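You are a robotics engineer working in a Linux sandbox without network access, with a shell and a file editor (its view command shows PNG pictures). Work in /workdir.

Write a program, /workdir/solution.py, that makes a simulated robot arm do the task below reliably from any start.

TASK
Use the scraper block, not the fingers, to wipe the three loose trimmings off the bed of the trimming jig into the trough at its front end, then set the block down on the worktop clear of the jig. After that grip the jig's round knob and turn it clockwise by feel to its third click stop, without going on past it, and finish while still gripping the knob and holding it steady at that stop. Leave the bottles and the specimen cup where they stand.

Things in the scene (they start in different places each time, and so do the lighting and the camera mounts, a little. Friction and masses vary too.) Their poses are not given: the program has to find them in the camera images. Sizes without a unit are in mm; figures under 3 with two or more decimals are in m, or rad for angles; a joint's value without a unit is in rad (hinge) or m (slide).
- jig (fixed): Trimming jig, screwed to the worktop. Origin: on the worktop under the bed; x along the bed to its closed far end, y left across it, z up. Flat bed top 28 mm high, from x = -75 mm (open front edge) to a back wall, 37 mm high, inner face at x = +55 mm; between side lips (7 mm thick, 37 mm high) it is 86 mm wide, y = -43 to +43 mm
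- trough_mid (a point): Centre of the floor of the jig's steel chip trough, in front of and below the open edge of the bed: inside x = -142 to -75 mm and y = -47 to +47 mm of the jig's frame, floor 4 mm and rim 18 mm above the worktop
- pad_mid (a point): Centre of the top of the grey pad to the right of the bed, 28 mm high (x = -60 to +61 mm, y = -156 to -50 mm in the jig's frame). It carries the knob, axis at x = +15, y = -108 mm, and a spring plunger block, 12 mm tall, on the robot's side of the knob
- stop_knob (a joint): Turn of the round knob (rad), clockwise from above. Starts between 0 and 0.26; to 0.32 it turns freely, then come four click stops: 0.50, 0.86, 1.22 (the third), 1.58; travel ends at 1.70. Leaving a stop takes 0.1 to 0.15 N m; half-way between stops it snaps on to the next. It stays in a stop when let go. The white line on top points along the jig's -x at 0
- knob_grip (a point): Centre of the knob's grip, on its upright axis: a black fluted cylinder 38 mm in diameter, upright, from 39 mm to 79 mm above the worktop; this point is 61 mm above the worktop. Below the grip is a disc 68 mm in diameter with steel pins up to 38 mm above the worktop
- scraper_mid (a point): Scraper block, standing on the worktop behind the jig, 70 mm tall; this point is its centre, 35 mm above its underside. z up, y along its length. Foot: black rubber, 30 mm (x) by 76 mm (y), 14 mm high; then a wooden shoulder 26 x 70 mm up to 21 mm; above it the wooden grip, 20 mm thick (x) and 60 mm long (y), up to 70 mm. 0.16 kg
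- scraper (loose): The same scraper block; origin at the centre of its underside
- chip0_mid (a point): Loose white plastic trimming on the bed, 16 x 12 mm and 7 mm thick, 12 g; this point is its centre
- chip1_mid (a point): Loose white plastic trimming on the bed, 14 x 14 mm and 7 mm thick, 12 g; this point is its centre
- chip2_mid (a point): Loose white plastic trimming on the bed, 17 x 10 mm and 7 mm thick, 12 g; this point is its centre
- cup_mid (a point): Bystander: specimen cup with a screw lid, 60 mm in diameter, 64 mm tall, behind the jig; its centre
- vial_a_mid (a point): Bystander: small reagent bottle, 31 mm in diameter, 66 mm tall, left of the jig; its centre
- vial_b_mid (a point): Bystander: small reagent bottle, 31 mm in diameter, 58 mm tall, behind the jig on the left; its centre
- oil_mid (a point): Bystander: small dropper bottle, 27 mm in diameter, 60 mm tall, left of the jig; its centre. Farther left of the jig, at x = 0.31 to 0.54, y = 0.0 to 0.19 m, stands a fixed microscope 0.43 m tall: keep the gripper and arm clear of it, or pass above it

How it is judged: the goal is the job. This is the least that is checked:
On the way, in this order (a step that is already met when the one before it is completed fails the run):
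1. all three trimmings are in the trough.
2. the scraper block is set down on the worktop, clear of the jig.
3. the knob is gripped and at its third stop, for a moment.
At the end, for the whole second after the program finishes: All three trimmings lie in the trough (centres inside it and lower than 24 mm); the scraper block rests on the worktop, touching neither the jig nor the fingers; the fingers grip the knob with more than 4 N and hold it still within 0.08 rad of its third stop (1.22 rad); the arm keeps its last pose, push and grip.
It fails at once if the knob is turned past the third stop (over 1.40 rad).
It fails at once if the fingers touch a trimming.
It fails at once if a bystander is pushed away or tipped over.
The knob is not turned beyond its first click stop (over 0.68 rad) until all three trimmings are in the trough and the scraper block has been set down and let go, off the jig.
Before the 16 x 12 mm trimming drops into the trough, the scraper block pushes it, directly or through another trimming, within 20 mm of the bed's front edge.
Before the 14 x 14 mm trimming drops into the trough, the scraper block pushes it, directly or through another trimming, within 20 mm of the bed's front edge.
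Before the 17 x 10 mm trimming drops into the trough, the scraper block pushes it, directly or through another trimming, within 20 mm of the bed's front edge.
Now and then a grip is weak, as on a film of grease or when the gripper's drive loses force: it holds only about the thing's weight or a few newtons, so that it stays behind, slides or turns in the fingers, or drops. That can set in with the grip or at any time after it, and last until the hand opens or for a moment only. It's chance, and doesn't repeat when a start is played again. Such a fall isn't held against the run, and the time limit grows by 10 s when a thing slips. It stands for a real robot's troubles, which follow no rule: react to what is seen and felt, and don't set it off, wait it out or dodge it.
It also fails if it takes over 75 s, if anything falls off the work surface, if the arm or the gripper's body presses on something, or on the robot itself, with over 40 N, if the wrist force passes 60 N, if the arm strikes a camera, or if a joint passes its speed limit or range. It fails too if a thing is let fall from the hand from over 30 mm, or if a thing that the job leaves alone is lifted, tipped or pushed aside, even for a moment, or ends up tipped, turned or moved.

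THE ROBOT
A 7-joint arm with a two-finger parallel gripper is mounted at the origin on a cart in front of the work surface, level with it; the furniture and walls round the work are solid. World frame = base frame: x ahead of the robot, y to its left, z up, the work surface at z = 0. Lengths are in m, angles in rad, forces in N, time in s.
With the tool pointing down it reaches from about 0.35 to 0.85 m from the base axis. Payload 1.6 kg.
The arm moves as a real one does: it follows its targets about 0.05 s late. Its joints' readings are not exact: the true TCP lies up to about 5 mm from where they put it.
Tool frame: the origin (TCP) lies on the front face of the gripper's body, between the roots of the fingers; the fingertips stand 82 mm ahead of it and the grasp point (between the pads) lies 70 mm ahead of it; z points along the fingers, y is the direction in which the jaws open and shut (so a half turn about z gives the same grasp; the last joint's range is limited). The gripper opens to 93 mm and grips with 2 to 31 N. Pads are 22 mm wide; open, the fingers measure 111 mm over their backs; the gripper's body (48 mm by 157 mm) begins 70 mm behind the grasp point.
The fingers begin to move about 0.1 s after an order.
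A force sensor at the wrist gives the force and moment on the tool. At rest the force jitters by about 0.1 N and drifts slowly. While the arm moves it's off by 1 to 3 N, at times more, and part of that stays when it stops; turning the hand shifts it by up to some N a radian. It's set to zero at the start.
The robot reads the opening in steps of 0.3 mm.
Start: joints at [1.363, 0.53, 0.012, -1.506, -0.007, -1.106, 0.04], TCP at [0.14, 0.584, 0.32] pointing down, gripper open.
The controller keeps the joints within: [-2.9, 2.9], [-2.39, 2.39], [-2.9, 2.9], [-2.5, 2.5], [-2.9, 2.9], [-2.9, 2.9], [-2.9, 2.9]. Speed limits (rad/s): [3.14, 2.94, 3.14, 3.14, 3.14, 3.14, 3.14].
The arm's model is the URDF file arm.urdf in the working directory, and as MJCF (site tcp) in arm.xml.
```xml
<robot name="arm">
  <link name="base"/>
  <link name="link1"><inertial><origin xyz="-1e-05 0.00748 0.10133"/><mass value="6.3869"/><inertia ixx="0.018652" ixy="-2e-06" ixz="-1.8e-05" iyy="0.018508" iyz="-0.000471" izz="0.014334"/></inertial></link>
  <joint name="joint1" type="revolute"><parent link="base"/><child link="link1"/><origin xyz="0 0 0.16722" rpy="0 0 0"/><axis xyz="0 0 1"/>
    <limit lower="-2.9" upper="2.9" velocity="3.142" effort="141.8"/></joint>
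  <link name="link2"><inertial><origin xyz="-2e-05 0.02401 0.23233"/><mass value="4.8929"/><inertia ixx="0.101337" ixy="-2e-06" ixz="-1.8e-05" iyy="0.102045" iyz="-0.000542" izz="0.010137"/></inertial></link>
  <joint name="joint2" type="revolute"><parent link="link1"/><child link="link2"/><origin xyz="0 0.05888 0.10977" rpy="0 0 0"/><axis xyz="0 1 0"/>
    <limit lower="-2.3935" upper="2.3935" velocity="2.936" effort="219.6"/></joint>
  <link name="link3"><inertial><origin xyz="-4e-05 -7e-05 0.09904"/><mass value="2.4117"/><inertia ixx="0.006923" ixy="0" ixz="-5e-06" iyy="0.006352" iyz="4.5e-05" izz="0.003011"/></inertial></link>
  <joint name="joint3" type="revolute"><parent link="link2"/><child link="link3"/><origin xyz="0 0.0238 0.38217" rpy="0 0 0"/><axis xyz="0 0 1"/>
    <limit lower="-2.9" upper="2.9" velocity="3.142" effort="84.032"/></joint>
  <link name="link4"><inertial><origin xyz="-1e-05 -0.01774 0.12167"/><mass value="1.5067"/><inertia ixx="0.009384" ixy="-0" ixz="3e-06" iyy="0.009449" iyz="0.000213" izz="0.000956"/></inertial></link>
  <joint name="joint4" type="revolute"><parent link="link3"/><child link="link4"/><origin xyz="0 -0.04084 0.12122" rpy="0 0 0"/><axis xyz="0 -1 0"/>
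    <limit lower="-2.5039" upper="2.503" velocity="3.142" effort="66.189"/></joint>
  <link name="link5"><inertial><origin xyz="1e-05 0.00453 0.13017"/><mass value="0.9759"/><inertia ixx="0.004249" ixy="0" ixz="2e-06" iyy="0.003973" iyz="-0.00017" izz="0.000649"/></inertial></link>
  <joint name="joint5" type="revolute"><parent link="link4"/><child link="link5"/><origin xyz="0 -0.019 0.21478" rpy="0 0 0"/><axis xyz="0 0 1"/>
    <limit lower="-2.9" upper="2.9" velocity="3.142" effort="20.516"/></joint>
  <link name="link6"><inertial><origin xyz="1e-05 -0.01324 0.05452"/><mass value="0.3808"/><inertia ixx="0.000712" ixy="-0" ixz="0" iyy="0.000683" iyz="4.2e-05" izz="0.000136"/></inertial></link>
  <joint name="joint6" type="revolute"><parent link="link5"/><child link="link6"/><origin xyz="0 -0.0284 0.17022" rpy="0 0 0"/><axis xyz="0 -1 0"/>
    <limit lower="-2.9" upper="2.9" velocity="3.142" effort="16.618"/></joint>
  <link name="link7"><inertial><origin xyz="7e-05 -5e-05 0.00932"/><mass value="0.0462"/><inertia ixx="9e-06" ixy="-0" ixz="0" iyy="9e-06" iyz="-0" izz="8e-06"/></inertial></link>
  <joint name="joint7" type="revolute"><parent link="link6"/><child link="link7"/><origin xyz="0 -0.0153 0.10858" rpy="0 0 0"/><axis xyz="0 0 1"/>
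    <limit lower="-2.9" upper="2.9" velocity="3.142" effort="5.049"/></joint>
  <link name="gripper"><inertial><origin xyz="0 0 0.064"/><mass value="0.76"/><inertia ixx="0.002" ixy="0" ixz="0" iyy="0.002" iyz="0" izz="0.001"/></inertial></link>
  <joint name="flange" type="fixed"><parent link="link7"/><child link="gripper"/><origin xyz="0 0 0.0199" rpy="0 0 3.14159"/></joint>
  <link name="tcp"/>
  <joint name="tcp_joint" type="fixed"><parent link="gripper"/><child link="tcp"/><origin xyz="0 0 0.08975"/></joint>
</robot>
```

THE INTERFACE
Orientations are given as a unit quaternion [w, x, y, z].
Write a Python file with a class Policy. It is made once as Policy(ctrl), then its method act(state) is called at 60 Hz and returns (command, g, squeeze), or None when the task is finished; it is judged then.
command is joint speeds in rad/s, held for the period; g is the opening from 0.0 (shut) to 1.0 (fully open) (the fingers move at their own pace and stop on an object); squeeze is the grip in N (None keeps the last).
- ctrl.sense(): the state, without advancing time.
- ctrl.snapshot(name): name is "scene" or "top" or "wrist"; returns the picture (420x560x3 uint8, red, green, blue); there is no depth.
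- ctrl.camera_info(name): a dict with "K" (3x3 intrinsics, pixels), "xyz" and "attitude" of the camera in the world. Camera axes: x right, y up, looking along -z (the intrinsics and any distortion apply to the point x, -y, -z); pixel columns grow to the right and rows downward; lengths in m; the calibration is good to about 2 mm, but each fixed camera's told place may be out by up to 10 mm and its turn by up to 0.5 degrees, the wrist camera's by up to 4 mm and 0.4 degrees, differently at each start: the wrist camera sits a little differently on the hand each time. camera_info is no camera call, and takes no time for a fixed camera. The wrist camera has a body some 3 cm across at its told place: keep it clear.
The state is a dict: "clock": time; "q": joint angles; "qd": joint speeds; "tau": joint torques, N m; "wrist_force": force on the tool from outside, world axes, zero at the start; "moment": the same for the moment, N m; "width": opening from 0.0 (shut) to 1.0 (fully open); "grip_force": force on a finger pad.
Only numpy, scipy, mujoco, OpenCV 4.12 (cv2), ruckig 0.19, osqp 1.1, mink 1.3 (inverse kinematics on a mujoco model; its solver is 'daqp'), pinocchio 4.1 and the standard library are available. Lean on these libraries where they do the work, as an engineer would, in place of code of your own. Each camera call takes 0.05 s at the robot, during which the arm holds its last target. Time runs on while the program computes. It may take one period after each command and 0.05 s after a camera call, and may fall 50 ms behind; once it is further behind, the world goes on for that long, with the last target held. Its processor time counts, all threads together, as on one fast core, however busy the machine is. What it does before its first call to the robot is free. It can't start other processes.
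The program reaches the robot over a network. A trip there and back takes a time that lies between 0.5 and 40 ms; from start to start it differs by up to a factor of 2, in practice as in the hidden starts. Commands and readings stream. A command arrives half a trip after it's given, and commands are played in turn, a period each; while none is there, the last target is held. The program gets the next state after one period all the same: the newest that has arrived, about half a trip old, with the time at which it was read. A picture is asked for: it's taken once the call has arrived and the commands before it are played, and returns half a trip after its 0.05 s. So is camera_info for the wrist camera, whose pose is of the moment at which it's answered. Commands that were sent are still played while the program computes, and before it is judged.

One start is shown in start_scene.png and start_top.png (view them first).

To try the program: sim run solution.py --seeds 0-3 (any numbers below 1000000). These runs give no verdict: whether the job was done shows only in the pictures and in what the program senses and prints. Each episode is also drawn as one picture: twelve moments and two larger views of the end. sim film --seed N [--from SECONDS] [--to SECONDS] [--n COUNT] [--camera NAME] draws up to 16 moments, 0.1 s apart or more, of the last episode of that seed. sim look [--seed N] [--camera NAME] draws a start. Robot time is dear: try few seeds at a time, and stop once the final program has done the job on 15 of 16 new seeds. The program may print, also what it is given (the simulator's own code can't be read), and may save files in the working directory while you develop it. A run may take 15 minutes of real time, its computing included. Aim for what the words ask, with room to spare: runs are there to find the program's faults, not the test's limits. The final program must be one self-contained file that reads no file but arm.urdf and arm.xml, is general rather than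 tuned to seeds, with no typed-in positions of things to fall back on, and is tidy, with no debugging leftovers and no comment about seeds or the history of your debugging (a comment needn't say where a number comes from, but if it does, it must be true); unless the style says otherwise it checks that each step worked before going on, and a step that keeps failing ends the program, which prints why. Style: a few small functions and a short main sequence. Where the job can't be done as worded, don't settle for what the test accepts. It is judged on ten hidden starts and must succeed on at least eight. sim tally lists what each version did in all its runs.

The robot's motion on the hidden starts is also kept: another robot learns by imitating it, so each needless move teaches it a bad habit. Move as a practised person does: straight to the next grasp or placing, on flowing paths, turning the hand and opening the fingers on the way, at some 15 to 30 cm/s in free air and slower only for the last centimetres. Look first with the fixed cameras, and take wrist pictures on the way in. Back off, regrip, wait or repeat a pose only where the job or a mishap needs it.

```bash
cd /workdir; ls -la; cat arm.xml; sim --help; nproc
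```

View /workdir/start_scene.png

View /workdir/start_top.png

```text
total 604
drwxr-xr-x  3 agent agent   4096 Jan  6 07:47 .
drwxr-xr-x 23 root  root    4096 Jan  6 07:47 ..
-rw-r--r--  1 agent agent   3467 Jan  1  1970 arm.urdf
-rw-r--r--  1 agent agent   2404 Jan  1  1970 arm.xml
drwxr-xr-x  2 agent agent   4096 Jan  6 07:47 pics
-rw-r--r--  1 agent agent 330017 Jan  1  1970 start_scene.png
-rw-r--r--  1 agent agent 264236 Jan  1  1970 start_top.png
<mujoco model="arm">
  <compiler angle="radian" eulerseq="XYZ"/>
  <worldbody>
    <body name="link1" pos="0 0 0.16722" euler="0 0 0">
      <joint name="joint1" axis="0 0 1" range="-2.9 2.9" armature="4.08"/>
      <inertial pos="-1e-05 0.00748 0.10133" mass="6.3869" fullinertia="0.018652 0.018508 0.014334 -2e-06 -1.8e-05 -0.000471"/>
      <body name="link2" pos="0 0.05888 0.10977" euler="0 0 0">
        <joint name="joint2" axis="0 1 0" range="-2.3935 2.3935" armature="10.9"/>
        <inertial pos="-2e-05 0.02401 0.23233" mass="4.8929" fullinertia="0.101337 0.102045 0.010137 -2e-06 -1.8e-05 -0.000542"/>
        <body name="link3" pos="0 0.0238 0.38217" euler="0 0 0">
          <joint name="joint3" axis="0 0 1" range="-2.9 2.9" armature="2.23"/>
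          <inertial pos="-4e-05 -7e-05 0.09904" mass="2.4117" fullinertia="0.006923 0.006352 0.003011 0 -5e-06 4.5e-05"/>
          <body name="link4" pos="0 -0.04084 0.12122" euler="0 0 0">
            <joint name="joint4" axis="0 -1 0" range="-2.5039 2.503" armature="1.46"/>
            <inertial pos="-1e-05 -0.01774 0.12167" mass="1.5067" fullinertia="0.009384 0.009449 0.000956 -0 3e-06 0.000213"/>
            <body name="link5" pos="0 -0.019 0.21478" euler="0 0 0">
              <joint name="joint5" axis="0 0 1" range="-2.9 2.9" armature="0.145"/>
              <inertial pos="1e-05 0.00453 0.13017" mass="0.9759" fullinertia="0.004249 0.003973 0.000649 0 2e-06 -0.00017"/>
              <body name="link6" pos="0 -0.0284 0.17022" euler="0 0 0">
                <joint name="joint6" axis="0 -1 0" range="-2.9 2.9" armature="0.119"/>
                <inertial pos="1e-05 -0.01324 0.05452" mass="0.3808" fullinertia="0.000712 0.000683 0.000136 -0 0 4.2e-05"/>
                <body name="link7" pos="0 -0.0153 0.10858" euler="0 0 0">
                  <joint name="joint7" axis="0 0 1" range="-2.9 2.9" armature="0.00913"/>
                  <inertial pos="7e-05 -5e-05 0.00932" mass="0.0462" fullinertia="9e-06 9e-06 8e-06 -0 0 -0"/>
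                  <body name="gripper" pos="0 0 0.0199" euler="0 0 3.14159">
                    <inertial pos="0 0 0.064" mass="0.76" diaginertia="0.002 0.002 0.001"/>
                    <site name="tcp" pos="0 0 0.08975"/>
                  </body>
                </body>
              </body>
            </body>
          </body>
        </body>
      </body>
    </body>
  </worldbody>
</mujoco>usage: sim [-h] {run,look,film,tally} ...

positional arguments:
  {run,look,film,tally}

options:
  -h, --help            show this help message and exit
4
```

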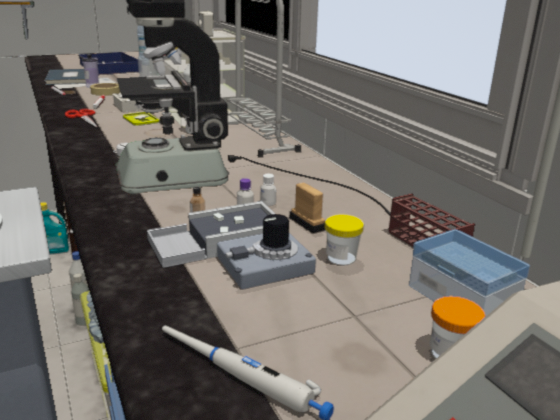

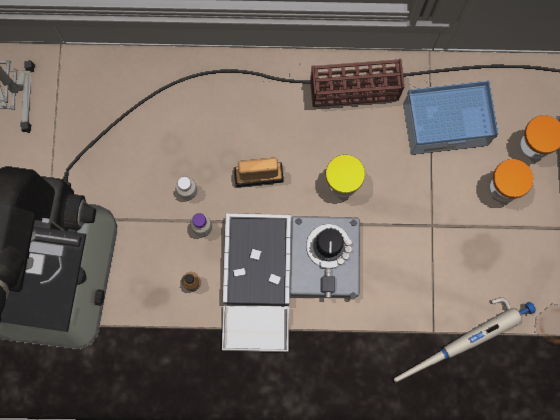

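```bash
cd /workdir; sim run --help; sim look --help; sim film --help; sim tally; for s in 1 2 3; do sim look --seed $s --camera top; done; ls pics; python3 -c "import cv2, mujoco, scipy; print(cv2.__version__, mujoco.__version__, scipy.__version__)"; python3 -c "import matplotlib"
```

```text
usage: sim run [-h] [--seeds SEEDS] [--film] program

positional arguments:
  program

options:
  -h, --help     show this help message and exit
  --seeds SEEDS
  --film
usage: sim look [-h] [--seed SEED] [--camera CAMERA]

options:
  -h, --help       show this help message and exit
  --seed SEED
  --camera CAMERA
usage: sim film [-h] [--seed SEED] [--from START] [--to STOP] [--n N]
                [--camera CAMERA]

options:
  -h, --help       show this help message and exit
  --seed SEED
  --from START
  --to STOP
  --n N
  --camera CAMERA
no runs yet
picture: /workdir/pics/look_1.png
picture: /workdir/pics/look_2.png
picture: /workdir/pics/look_3.png
look_1.png
look_2.png
look_3.png
4.12.0 3.10.0 1.16.1
Traceback (most recent call last):
  File "<string>", line 1, in <module>
    import matplotlib
ModuleNotFoundError: No module named 'matplotlib'
```

View /workdir/pics/look_1.png

View /workdir/pics/look_2.png

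View /workdir/pics/look_3.png

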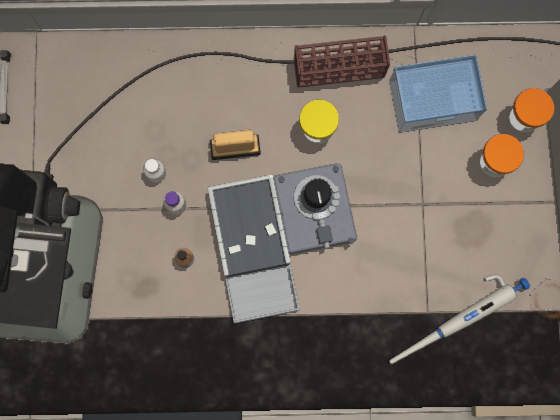

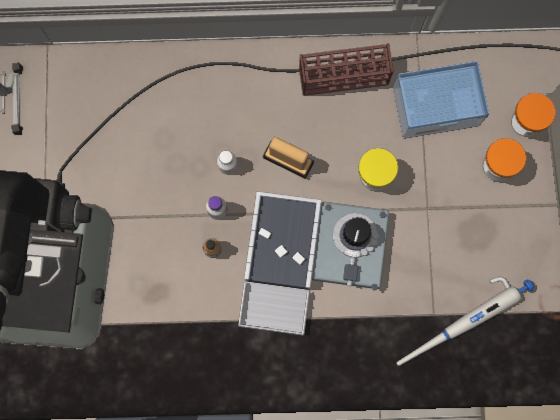

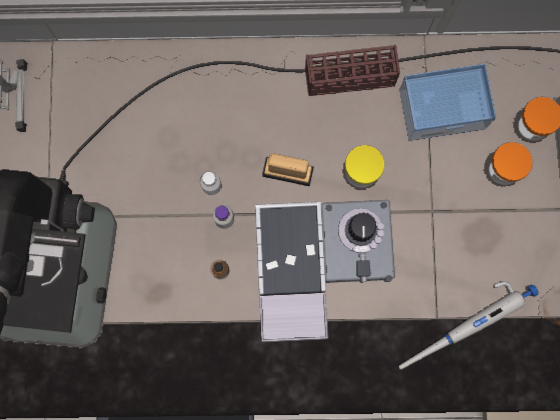

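```bash
cd /workdir; mkdir -p dev data; cat > dev/grab.py <<'E'
import numpy as np, pickle, time, os
class Policy:
    def __init__(s, ctrl):
        s.c=ctrl
    def act(s, st):
        d={'st':st}
        for n in ('top','scene','wrist'):
            d[n]=s.c.snapshot(n); d[n+'_info']=s.c.camera_info(n)
            print(n,d[n+'_info'])
        print(st, s.c.sense()['clock'], os.getcwd())
        k=len([f for f in os.listdir('/workdir/data') if f.startswith('g')])
        pickle.dump(d,open('/workdir/data/g%d_%d.pkl'%(k,os.getpid()),'wb'))
        return None
E
time sim run dev/grab.py --seeds 0-3; ls data pics
```

```text
seed 0: ran (1.52 s)
  peaks (forces smoothed over 0.04 s; joint_speed as a share of its limit): {'wrist_N': 0.02, 'joint_speed': 0.0}
  printed:
    top {'K': array([[895.60266007,   0.        , 272.7290607 ],
           [  0.        , 895.60266007, 211.64734034],
           [  0.        ,   0.        ,   1.        ]]), 'xyz': array([ 0.27146854, -0.2244908 ,  1.36047401]), 'attitude': array([-0.70406448, -0.06453307,  0.0659751 ,  0.70411361])}
    scene {'K': array([[546.19055302,   0.        , 280.04577113],
           [  0.        , 546.19055302, 207.26069903],
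           [  0.        ,   0.        ,   1.        ]]), 'xyz': array([ 0.15491252, -0.97708704,  0.41186651]), 'attitude': array([ 0.81264732,  0.53907985, -0.10831913, -0.19303938])}
    wrist {'K': array([[306.16477715,   0.        , 277.29579766],
           [  0.        , 306.16477715, 207.19604825],
           [  0.        ,   0.        ,   1.        ]]), 'xyz': array([0.17499431, 0.65686207, 0.38940446]), 'attitude': array([ 0.98185295, -0.14908574,  0.01687169, -0.11598954])}
    {'clock': 0.0, 'q': array([ 1.36318787,  0.53067716,  0.01189308, -1.50616291, -0.00658345,
           -1.10615436,  0.04042301]), 'qd': array([-0.00109124, -0.00047805, -0.0010073 ,  0.00029809,  0.0007582 ,
            0.00076146, -0.00013075]), 'tau': array([-3.20534580e-02, -2.94142175e+01, -1.25775843e+00,  8.60822119e+00,
           -4.15302419e-01,  7.78918788e-03,  2.86518511e-02]), 'wrist_force': array([0., 0., 0.]), 'moment': array([-0.00217493, -0.00140682, -0.00327143]), 'grip_force': 0.0, 'width': 1.000729457198026} 0.2083 /workdir
seed 1: ran (1.52 s)
  peaks (forces smoothed over 0.04 s; joint_speed as a share of its limit): {'wrist_N': 0.02, 'joint_speed': 0.0}
  printed:
    top {'K': array([[895.60266007,   0.        , 272.7290607 ],
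           [  0.        , 895.60266007, 211.64734034],
           [  0.        ,   0.        ,   1.        ]]), 'xyz': array([ 0.26629767, -0.23367145,  1.35281428]), 'attitude': array([-0.69815094, -0.05585918,  0.05764204,  0.71143686])}
    scene {'K': array([[546.19055302,   0.        , 280.04577113],
           [  0.        , 546.19055302, 207.26069903],
           [  0.        ,   0.        ,   1.        ]]), 'xyz': array([ 0.17281409, -0.95753381,  0.41070481]), 'attitude': array([ 0.81500095,  0.53455893, -0.12162822, -0.18768797])}
    wrist {'K': array([[306.16477715,   0.        , 277.29579766],
           [  0.        , 306.16477715, 207.19604825],
           [  0.        ,   0.        ,   1.        ]]), 'xyz': array([0.17499488, 0.65686157, 0.38939822]), 'attitude': array([ 0.98185295, -0.14908571,  0.01687171, -0.11598954])}
    {'clock': 0.0, 'q': array([ 1.36320258,  0.53069064,  0.01187257, -1.50617755, -0.00657929,
           -1.10611545,  0.04039393]), 'qd': array([-9.41426963e-04, -9.75819297e-05,  9.47299030e-04,  1.18437882e-03,
            8.86804285e-04, -1.61838749e-05,  1.62756025e-04]), 'tau': array([-2.78701642e-02, -2.93830898e+01, -1.24279422e+00,  8.64527521e+00,
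           -3.87574278e-01,  1.97443974e-02,  2.81644754e-02]), 'wrist_force': array([0., 0., 0.]), 'moment': array([ 0.00322828, -0.00738617,  0.00218527]), 'grip_force': 0.0, 'width': 1.000729457198026} 0.2167 /workdir
seed 2: ran (1.49 s)
  peaks (forces smoothed over 0.04 s; joint_speed as a share of its limit): {'wrist_N': 0.02, 'joint_speed': 0.0}
  printed:
    top {'K': array([[895.60266007,   0.        , 272.7290607 ],
           [  0.        , 895.60266007, 211.64734034],
           [  0.        ,   0.        ,   1.        ]]), 'xyz': array([ 0.25607616, -0.24310894,  1.38615225]), 'attitude': array([-0.6933663 , -0.06654978,  0.06200432,  0.71482149])}
    scene {'K': array([[546.19055302,   0.        , 280.04577113],
           [  0.        , 546.19055302, 207.26069903],
           [  0.        ,   0.        ,   1.        ]]), 'xyz': array([ 0.14896578, -0.97416409,  0.4164928 ]), 'attitude': array([ 0.8185011 ,  0.53107472, -0.12083855, -0.18279396])}
    wrist {'K': array([[306.16477715,   0.        , 277.29579766],
           [  0.        , 306.16477715, 207.19604825],
           [  0.        ,   0.        ,   1.        ]]), 'xyz': array([0.1750006 , 0.65686773, 0.38939217]), 'attitude': array([ 0.98185296, -0.14908568,  0.01687167, -0.11598952])}
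    {'clock': 0.0, 'q': array([ 1.36322238,  0.53069114,  0.01188203, -1.50616428, -0.00659529,
           -1.10610365,  0.04040374]), 'qd': array([ 0.00057189,  0.00031118,  0.00045512, -0.00044879,  0.00076033,
           -0.00053893, -0.00015393]), 'tau': array([-3.26150133e-02, -2.94116615e+01, -1.28931700e+00,  8.60788166e+00,
           -4.06774659e-01,  9.90177915e-03, -5.01765521e-03]), 'wrist_force': array([0., 0., 0.]), 'moment': array([ 0.00081303,  0.00424164, -0.00231016]), 'grip_force': 0.0, 'width': 1.000729457198026} 0.1917 /workdir
seed 3: ran (1.49 s)
  peaks (forces smoothed over 0.04 s; joint_speed as a share of its limit): {'wrist_N': 0.02, 'joint_speed': 0.0}
  printed:
    top {'K': array([[895.60266007,   0.        , 272.7290607 ],
           [  0.        , 895.60266007, 211.64734034],
           [  0.        ,   0.        ,   1.        ]]), 'xyz': array([ 0.27086103, -0.24328605,  1.38022532]), 'attitude': array([-0.70024005, -0.05977337,  0.0586459 ,  0.70897932])}
    scene {'K': array([[546.19055302,   0.        , 280.04577113],
           [  0.        , 546.19055302, 207.26069903],
           [  0.        ,   0.        ,   1.        ]]), 'xyz': array([ 0.1598203 , -0.96158459,  0.42104637]), 'attitude': array([ 0.81991977,  0.53420275, -0.12309884, -0.16494137])}
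    wrist {'K': array([[306.16477715,   0.        , 277.29579766],
           [  0.        , 306.16477715, 207.19604825],
           [  0.        ,   0.        ,   1.        ]]), 'xyz': array([0.17499642, 0.65686397, 0.38940032]), 'attitude': array([ 0.98185296, -0.14908568,  0.01687165, -0.1159895 ])}
    {'clock': 0.0, 'q': array([ 1.36320811,  0.5306885 ,  0.01186733, -1.50616595, -0.00655949,
           -1.1061232 ,  0.04040837]), 'qd': array([ 3.71191513e-05,  5.13372924e-04, -3.61013657e-04, -2.10259729e-04,
            2.63988688e-04, -1.41718576e-03, -2.87531705e-04]), 'tau': array([-1.01230539e-03, -2.93983689e+01, -1.27306558e+00,  8.57945422e+00,
           -4.07583922e-01,  2.79690652e-02,  3.46609551e-02]), 'wrist_force': array([0., 0., 0.]), 'moment': array([-0.00214856, -0.00298689, -0.00456748]), 'grip_force': 0.0, 'width': 1.000729457198026} 0.1917 /workdir
4 run
data:
g0_992.pkl
g1_996.pkl
g2_993.pkl
g3_991.pkl

pics:
look_1.png
look_2.png
look_3.png

real	0m4.802s
user	0m0.021s
sys	0m0.012s
```

```bash
cd /workdir; cat > dev/v0.py <<'E'
import pickle,glob,cv2,numpy as np,mujoco
from scipy.spatial.transform import Rotation as R
fs=sorted(glob.glob('data/g*.pkl'))
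ds=[pickle.load(open(f,'rb')) for f in fs]
m=mujoco.MjModel.from_xml_path('arm.xml');d=mujoco.MjData(m)
d.qpos[:]=ds[0]['st']['q'];mujoco.mj_kinematics(m,d)
p=d.site_xpos[0];Rt=d.site_xmat[0].reshape(3,3);print(p,Rt)
i=ds[0]['wrist_info'];Rc=R.from_quat(i['attitude'],scalar_first=True).as_matrix()
print(Rt.T@(i['xyz']-p),Rt.T@Rc)
rows=[np.hstack([cv2.resize(x['top'][110:370,150:430],None,fx=2.5,fy=2.5,interpolation=cv2.INTER_CUBIC) for x in ds[k:k+2]]) for k in (0,2)]
cv2.imwrite('pics/a.png',np.vstack(rows)[...,::-1])
cv2.imwrite('pics/b.png',np.vstack([np.hstack([ds[0]['wrist'],ds[1]['scene']]),np.hstack([ds[2]['scene'],ds[3]['scene']])])[...,::-1])
E
python3 dev/v0.py
```

View /workdir/pics/a.png

View /workdir/pics/b.png

```text
[0.13949108 0.58336423 0.31955442] [[ 2.32659092e-01  9.72558268e-01 -4.03379431e-04]
 [ 9.72557414e-01 -2.32659424e-01 -1.29159376e-03]
 [-1.35000022e-03 -9.18086231e-05 -9.99999085e-01]]
[ 0.07964906  0.0174242  -0.06995509] [[-1.46789401e-04  9.55378192e-01  2.95385323e-01]
 [ 9.99998795e-01  5.96727155e-04 -1.43308030e-03]
 [-1.54539811e-03  2.95384757e-01 -9.55377128e-01]]
```

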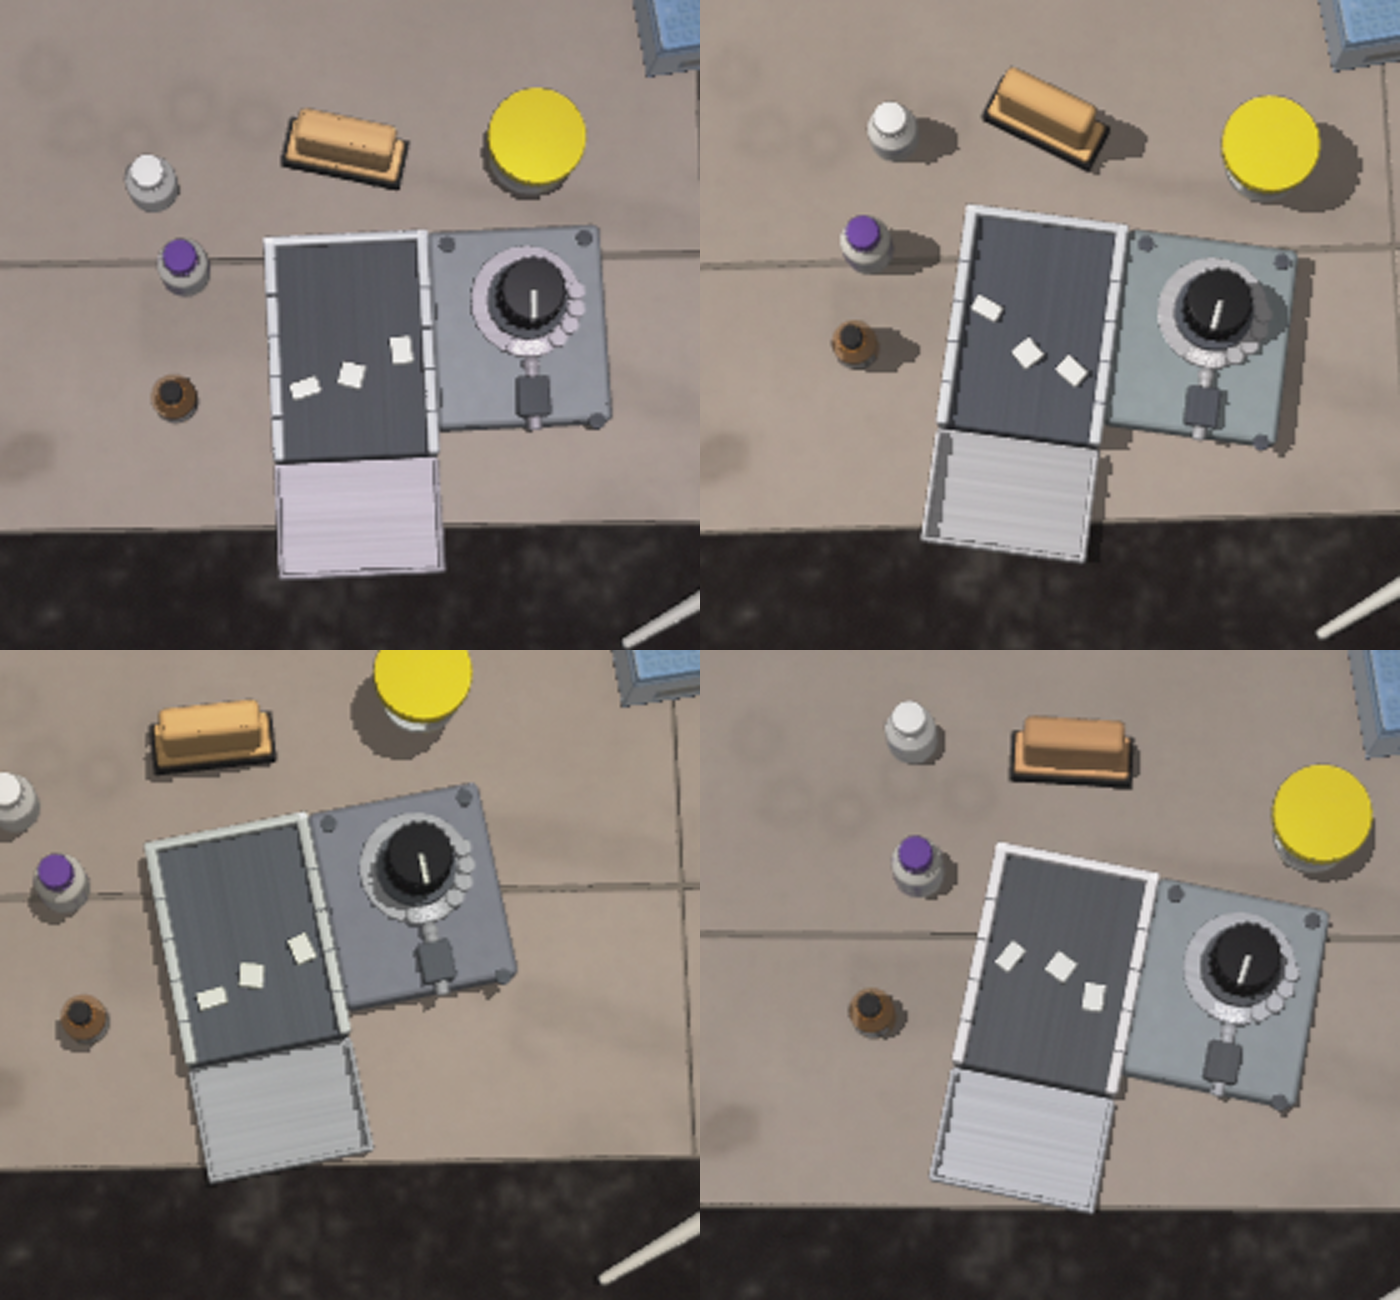

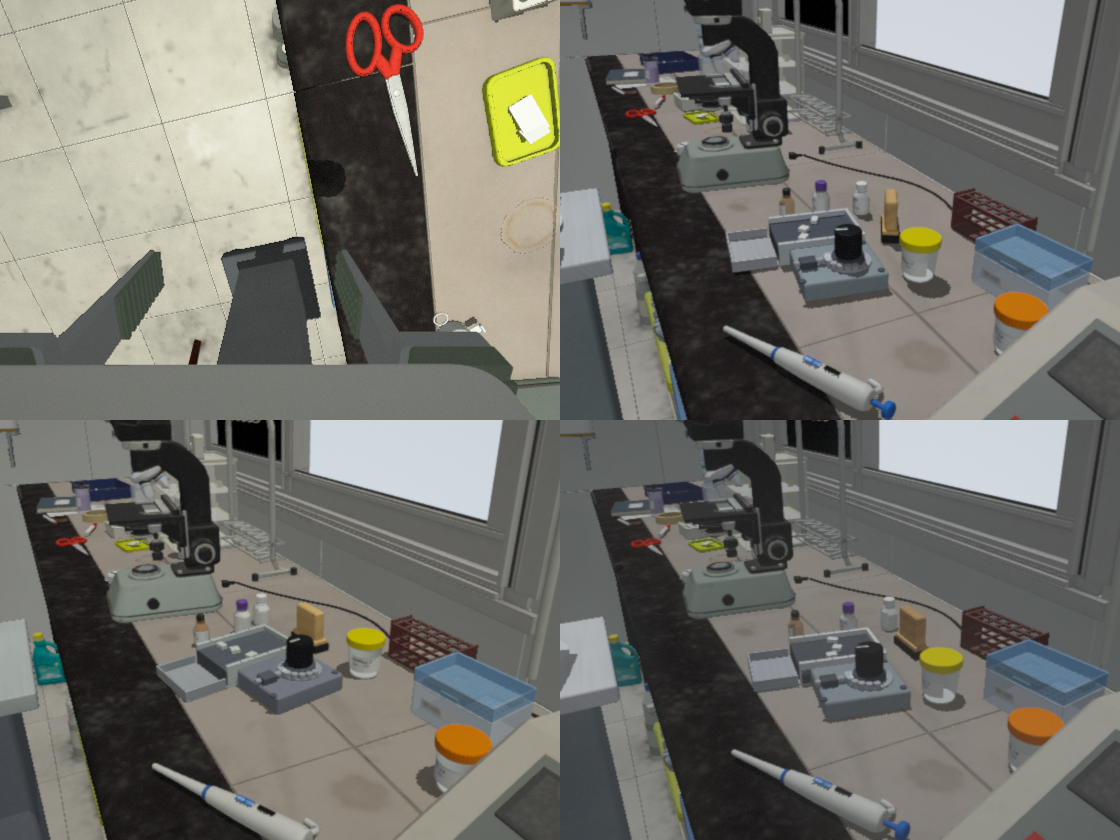

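```bash
cd /workdir; for s in $(seq 4 23); do sim look --seed $s --camera top >/dev/null; done; sim look --seed 0 --camera foo; python3 - <<'E'
import cv2,numpy as np
ims=[cv2.imread(f'pics/look_{s}.png')[90:370,140:440] for s in range(4,24)]
cv2.imwrite('pics/a.png',np.vstack([np.hstack(ims[i:i+5]) for i in range(0,20,5)]))
E
```

View /workdir/pics/a.png

```text
refused: cameras: scene, top, wrist
```

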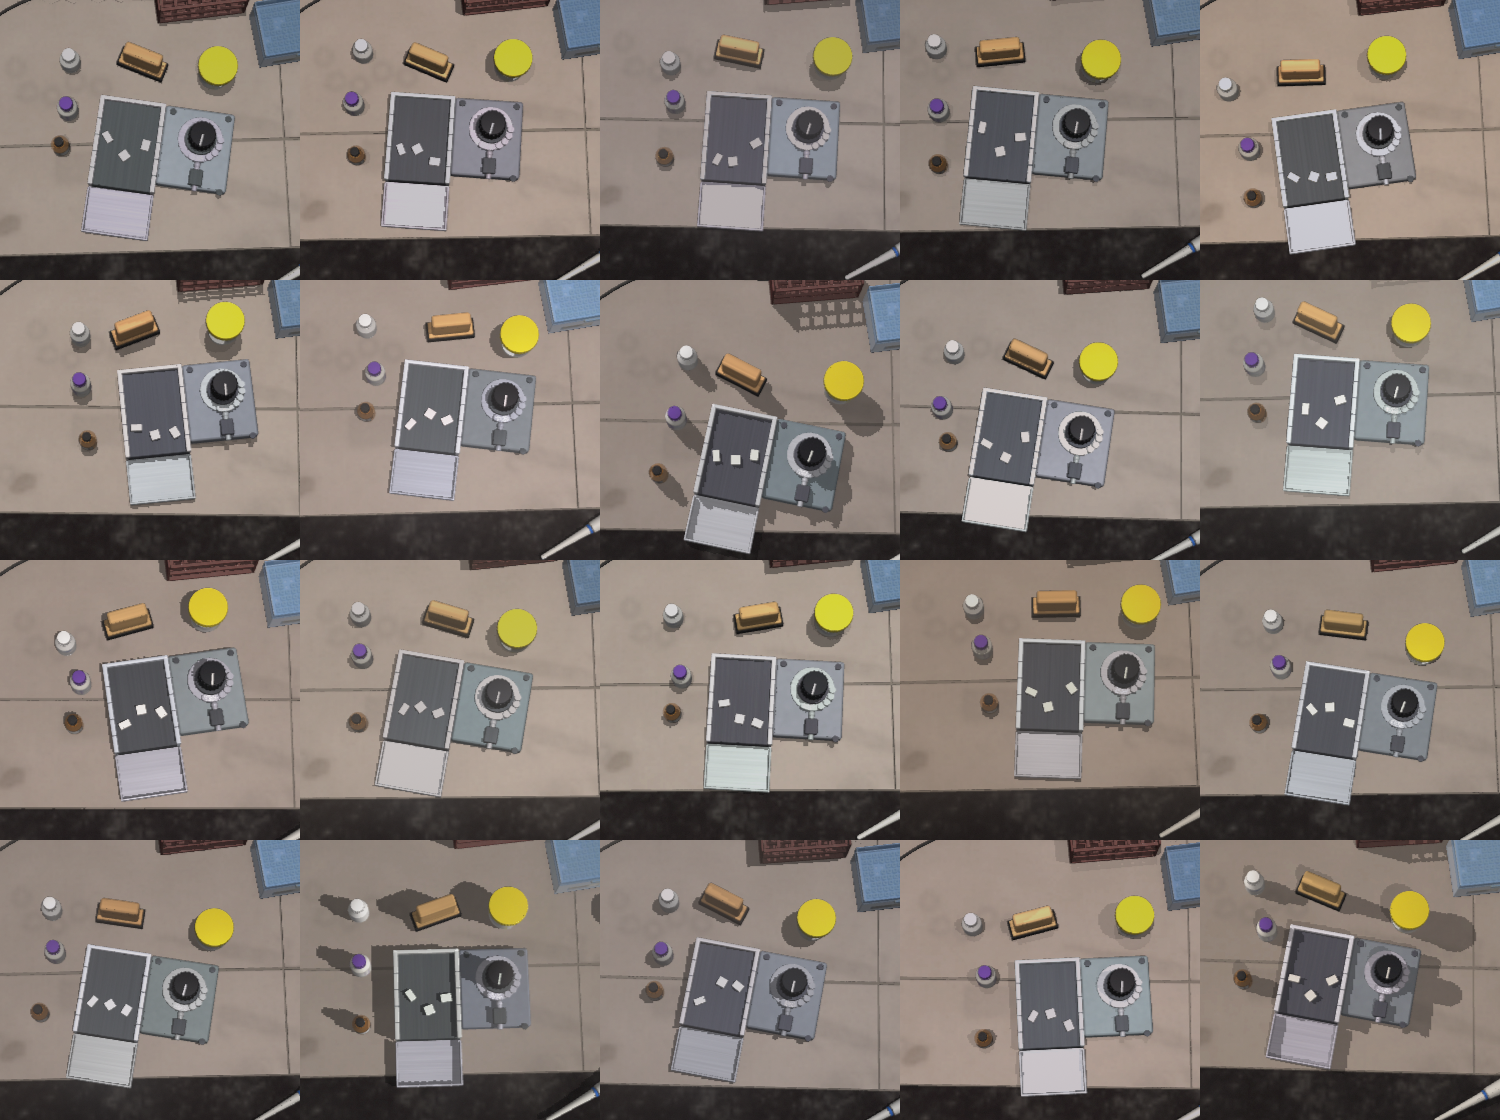

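```bash
cd /workdir; cat > dev/base.py <<'E'
import cv2, mujoco, numpy as np
from ruckig import InputParameter, Ruckig, Trajectory
from scipy.spatial.transform import Rotation
cv2.setNumThreads(1)
DT=1/60
def rz(a):
    c,s=np.cos(a),np.sin(a); return np.array([[c,-s,0],[s,c,0],[0,0,1]])
class View:
    def __init__(s,image,K,R,p): s.image,s.K,s.R,s.p=image,K,R,p
    def project(s,P):
        h=(np.asarray(P)-s.p)@s.R@s.K.T
        return h[...,:2]/h[...,2:]
    def plan(s,pose,z,xr,yr,res):
        A=np.column_stack([rz(pose[3])[:,1]*res,rz(pose[3])[:,0]*res,np.r_[pose[:2],z]+rz(pose[3])@[xr[0],yr[0],0]-s.p])
        size=(round((yr[1]-yr[0])/res)+1,round((xr[1]-xr[0])/res)+1)
        return cv2.warpPerspective(s.image,s.K@s.R.T@A,size,flags=cv2.INTER_LINEAR|cv2.WARP_INVERSE_MAP)
def mkview(img,i):
    return View(img,i['K'],Rotation.from_quat(i['attitude'],scalar_first=True).as_matrix()@np.diag([1,-1,-1]),np.array(i['xyz']))
def coarse_jig(v):
    res=.0025
    g=cv2.cvtColor(v.plan([0,0,0,0],.033,(.2,.85),(-.6,.1),res),cv2.COLOR_RGB2GRAY).astype(np.float32)
    u=np.arange(-62,63)*res;X,Y=np.meshgrid(u,u,indexing='ij');best=(-9,)
    for a in np.arange(-.6,.61,.04):
        x=X*np.cos(a)+Y*np.sin(a);y=-X*np.sin(a)+Y*np.cos(a)
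        t=np.zeros_like(x,np.float32)
        t[(x>-.075)&(x<.062)&(abs(y)<.05)]=1.5
        t[(x>-.075)&(x<.055)&(abs(y)<.043)]=-1
        t[(x>-.14)&(x<-.075)&(abs(y)<.047)]=.8
        t[np.hypot(x-.015,y+.108)<.019]=-1
        r=cv2.matchTemplate(g,t,cv2.TM_CCOEFF_NORMED);_,m,_,l=cv2.minMaxLoc(r)
        if m>best[0]:best=(m,np.array([.2+(l[1]+62)*res,-.6+(l[0]+62)*res,0,a]))
    return best
def coarse_scraper(v,j):
    res=.0015
    im=v.plan(j,.045,(.06,.25),(-.12,.12),res);h=cv2.cvtColor(im,cv2.COLOR_RGB2HSV)
    m=((h[...,0]>8)&(h[...,0]<22)&(h[...,1]>np.median(h[...,1])+35)).astype(np.uint8)
    c=max(cv2.findContours(m,0,1)[0],key=cv2.contourArea);M=cv2.moments(c)
    p=j[:3]+rz(j[3])@[.06+M['m01']/M['m00']*res,-.12+M['m10']/M['m00']*res,0]
    return np.r_[p,j[3]-.5*np.arctan2(2*M['mu11'],M['mu20']-M['mu02'])]
class Arm:
    def __init__(s,q):
        s.m=mujoco.MjModel.from_xml_path('/workdir/arm.xml');s.d=mujoco.MjData(s.m);s.q=q.copy()
    def fk(s,q):
        s.d.qpos[:]=q;mujoco.mj_kinematics(s.m,s.d);return s.d.site_xpos[0].copy(),s.d.site_xmat[0].reshape(3,3).copy()
    def step(s,pose):
        Rg=rz(pose[3])@np.array([[0,-1,0],[-1,0,0],[0,0,-1.]]);q=s.q.copy();J=np.zeros((6,7))
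        for _ in range(2):
            p,R=s.fk(q);mujoco.mj_comPos(s.m,s.d);mujoco.mj_jacSite(s.m,s.d,J[:3],J[3:],0)
            e=np.r_[pose[:3]+[0,0,.07]-p,Rotation.from_matrix(Rg@R.T).as_rotvec()]
            c=[0,1,3,4,5,6];q[c]+=np.linalg.solve(J[:,c],e)
        v=(q-s.q)/DT;s.q=q;return v
def legs(start,pts):
    out=[];t0=0;prev=start;pr=0
    for p,v in pts:
        d=np.array(p)-prev;L=max(np.linalg.norm(d[:3]),abs(d[3])*.2,1e-5)
        i=InputParameter(1);i.current_position=[0];i.target_position=[L];i.max_velocity=[v];i.max_acceleration=[.9];i.max_jerk=[6]
        tr=Trajectory(1);Ruckig(1).calculate(i,tr);ramp=min(tr.duration-L/v,tr.duration/2)
        t0-=min(ramp,pr);out.append((t0,tr,d/L));t0+=tr.duration;pr=ramp;prev=np.array(p)
    for t in np.arange(DT,t0+DT,DT):
        yield start+sum(d*tr.at_time(min(max(t-s,0),tr.duration))[0][0] for s,tr,d in out)
E
cat > dev/ex1.py <<'E'
import pickle,os
class Policy:
    def __init__(s,ctrl): s.c=ctrl;s.gen=s.main();s.g=1.;s.sq=30;s.log=[];s.pics=[]
    def act(s,st):
        s.st=st
        try: v=next(s.gen)
        except StopIteration:
            pickle.dump((s.log,s.pics),open('/workdir/data/e1_%d.pkl'%os.getpid(),'wb'));print(os.getpid());return None
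        s.log.append((st,s.pose.copy(),s.arm.q.copy()));return v,s.g,s.sq
    def move(s,*pts):
        for p in legs(s.pose.copy(),pts):
            s.pose=p;yield s.arm.step(p)
    def wait(s,t):
        for _ in range(round(t/DT)): yield s.arm.step(s.pose)
    def snap(s,n):
        im=s.c.snapshot(n);s.pics.append((n,im,s.c.camera_info(n),s.c.sense(),s.pose.copy()));return mkview(im,s.pics[-1][2])
    def main(s):
        s.arm=Arm(s.st['q']);p,R=s.arm.fk(s.st['q']);s.pose=np.r_[p-[0,0,.07],np.arctan2(R[1,0],R[0,0])+np.pi/2]
        v=s.snap('top');sc,j=coarse_jig(v);b=coarse_scraper(v,j);print(sc,j,b)
        look=np.r_[b[:2]*.7+.3*j[:2],.17,b[3]]
        yield from s.move(([.25,.34,.49,2.2],.3),([look[0]-.06,-.12,.49,.5],.3),(look,.3))
        yield from s.wait(.2);s.snap('wrist');s.snap('top');s.snap('scene')
        yield from s.move((np.r_[b[:2],.105,b[3]],.2));yield from s.wait(.2);s.snap('wrist')
        k=j[:3]+rz(j[3])@[.015,-.108,.12]
        yield from s.move((np.r_[j[:2],.12,j[3]],.2));yield from s.wait(.2);s.snap('wrist')
        s.g=.62
        yield from s.move((np.r_[k,j[3]+.5],.2));yield from s.wait(.2);s.snap('wrist');s.snap('top')
        yield from s.move((np.r_[k,j[3]-.6],.15));yield from s.wait(.2);s.snap('wrist');s.snap('top')
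E
cat dev/base.py dev/ex1.py > dev/p.py
cat > dev/t.py <<'E'
import sys;sys.path.insert(0,'dev')
from base import *
import glob,pickle,time
for f in sorted(glob.glob('data/g*')):
    d=pickle.load(open(f,'rb'));v=mkview(d['top'],d['top_info']);t=time.time();s,j=coarse_jig(v);print(s,j,coarse_scraper(v,j),time.time()-t)
E
python3 dev/t.py && sim run dev/p.py --seeds 5-6
```

```text
0.46301376819610596 [ 0.45   -0.2675  0.      0.04  ] [ 0.56472815 -0.26645447  0.         -0.24338017] 0.04965615272521973
0.45990389585494995 [ 0.47   -0.2525  0.     -0.16  ] [ 0.59049032 -0.26483228  0.         -0.54330028] 0.047043561935424805
0.42853716015815735 [ 0.4675 -0.2025  0.      0.16  ] [ 0.58351761 -0.18345669  0.          0.08329584] 0.045624494552612305
0.6162943840026855 [ 0.49   -0.2575  0.     -0.2   ] [ 0.61397121 -0.26646738  0.         -0.0541733 ] 0.046472787857055664
seed 5: ran (12.1 s, 0.05 s of it while the program computed)
  peaks (forces smoothed over 0.04 s; joint_speed as a share of its limit): {'wrist_N': 0.9, 'joint_speed': 0.39}
  printed:
    0.6164025068283081 [ 0.49   -0.2225  0.     -0.08  ] [ 0.60242405 -0.23886215  0.         -0.48919953]
    1290
seed 6: ran (12.16 s, 0.05 s of it while the program computed)
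  peaks (forces smoothed over 0.04 s; joint_speed as a share of its limit): {'wrist_N': 0.9, 'joint_speed': 0.38}
  printed:
    0.5227356553077698 [ 0.48  -0.255  0.    -0.04 ] [ 0.60515705 -0.25663373  0.         -0.21655339]
    1293
seed 5 drawn, picture: /workdir/pics/film_6_5.png
seed 6 drawn, picture: /workdir/pics/film_6_6.png
2 run
```

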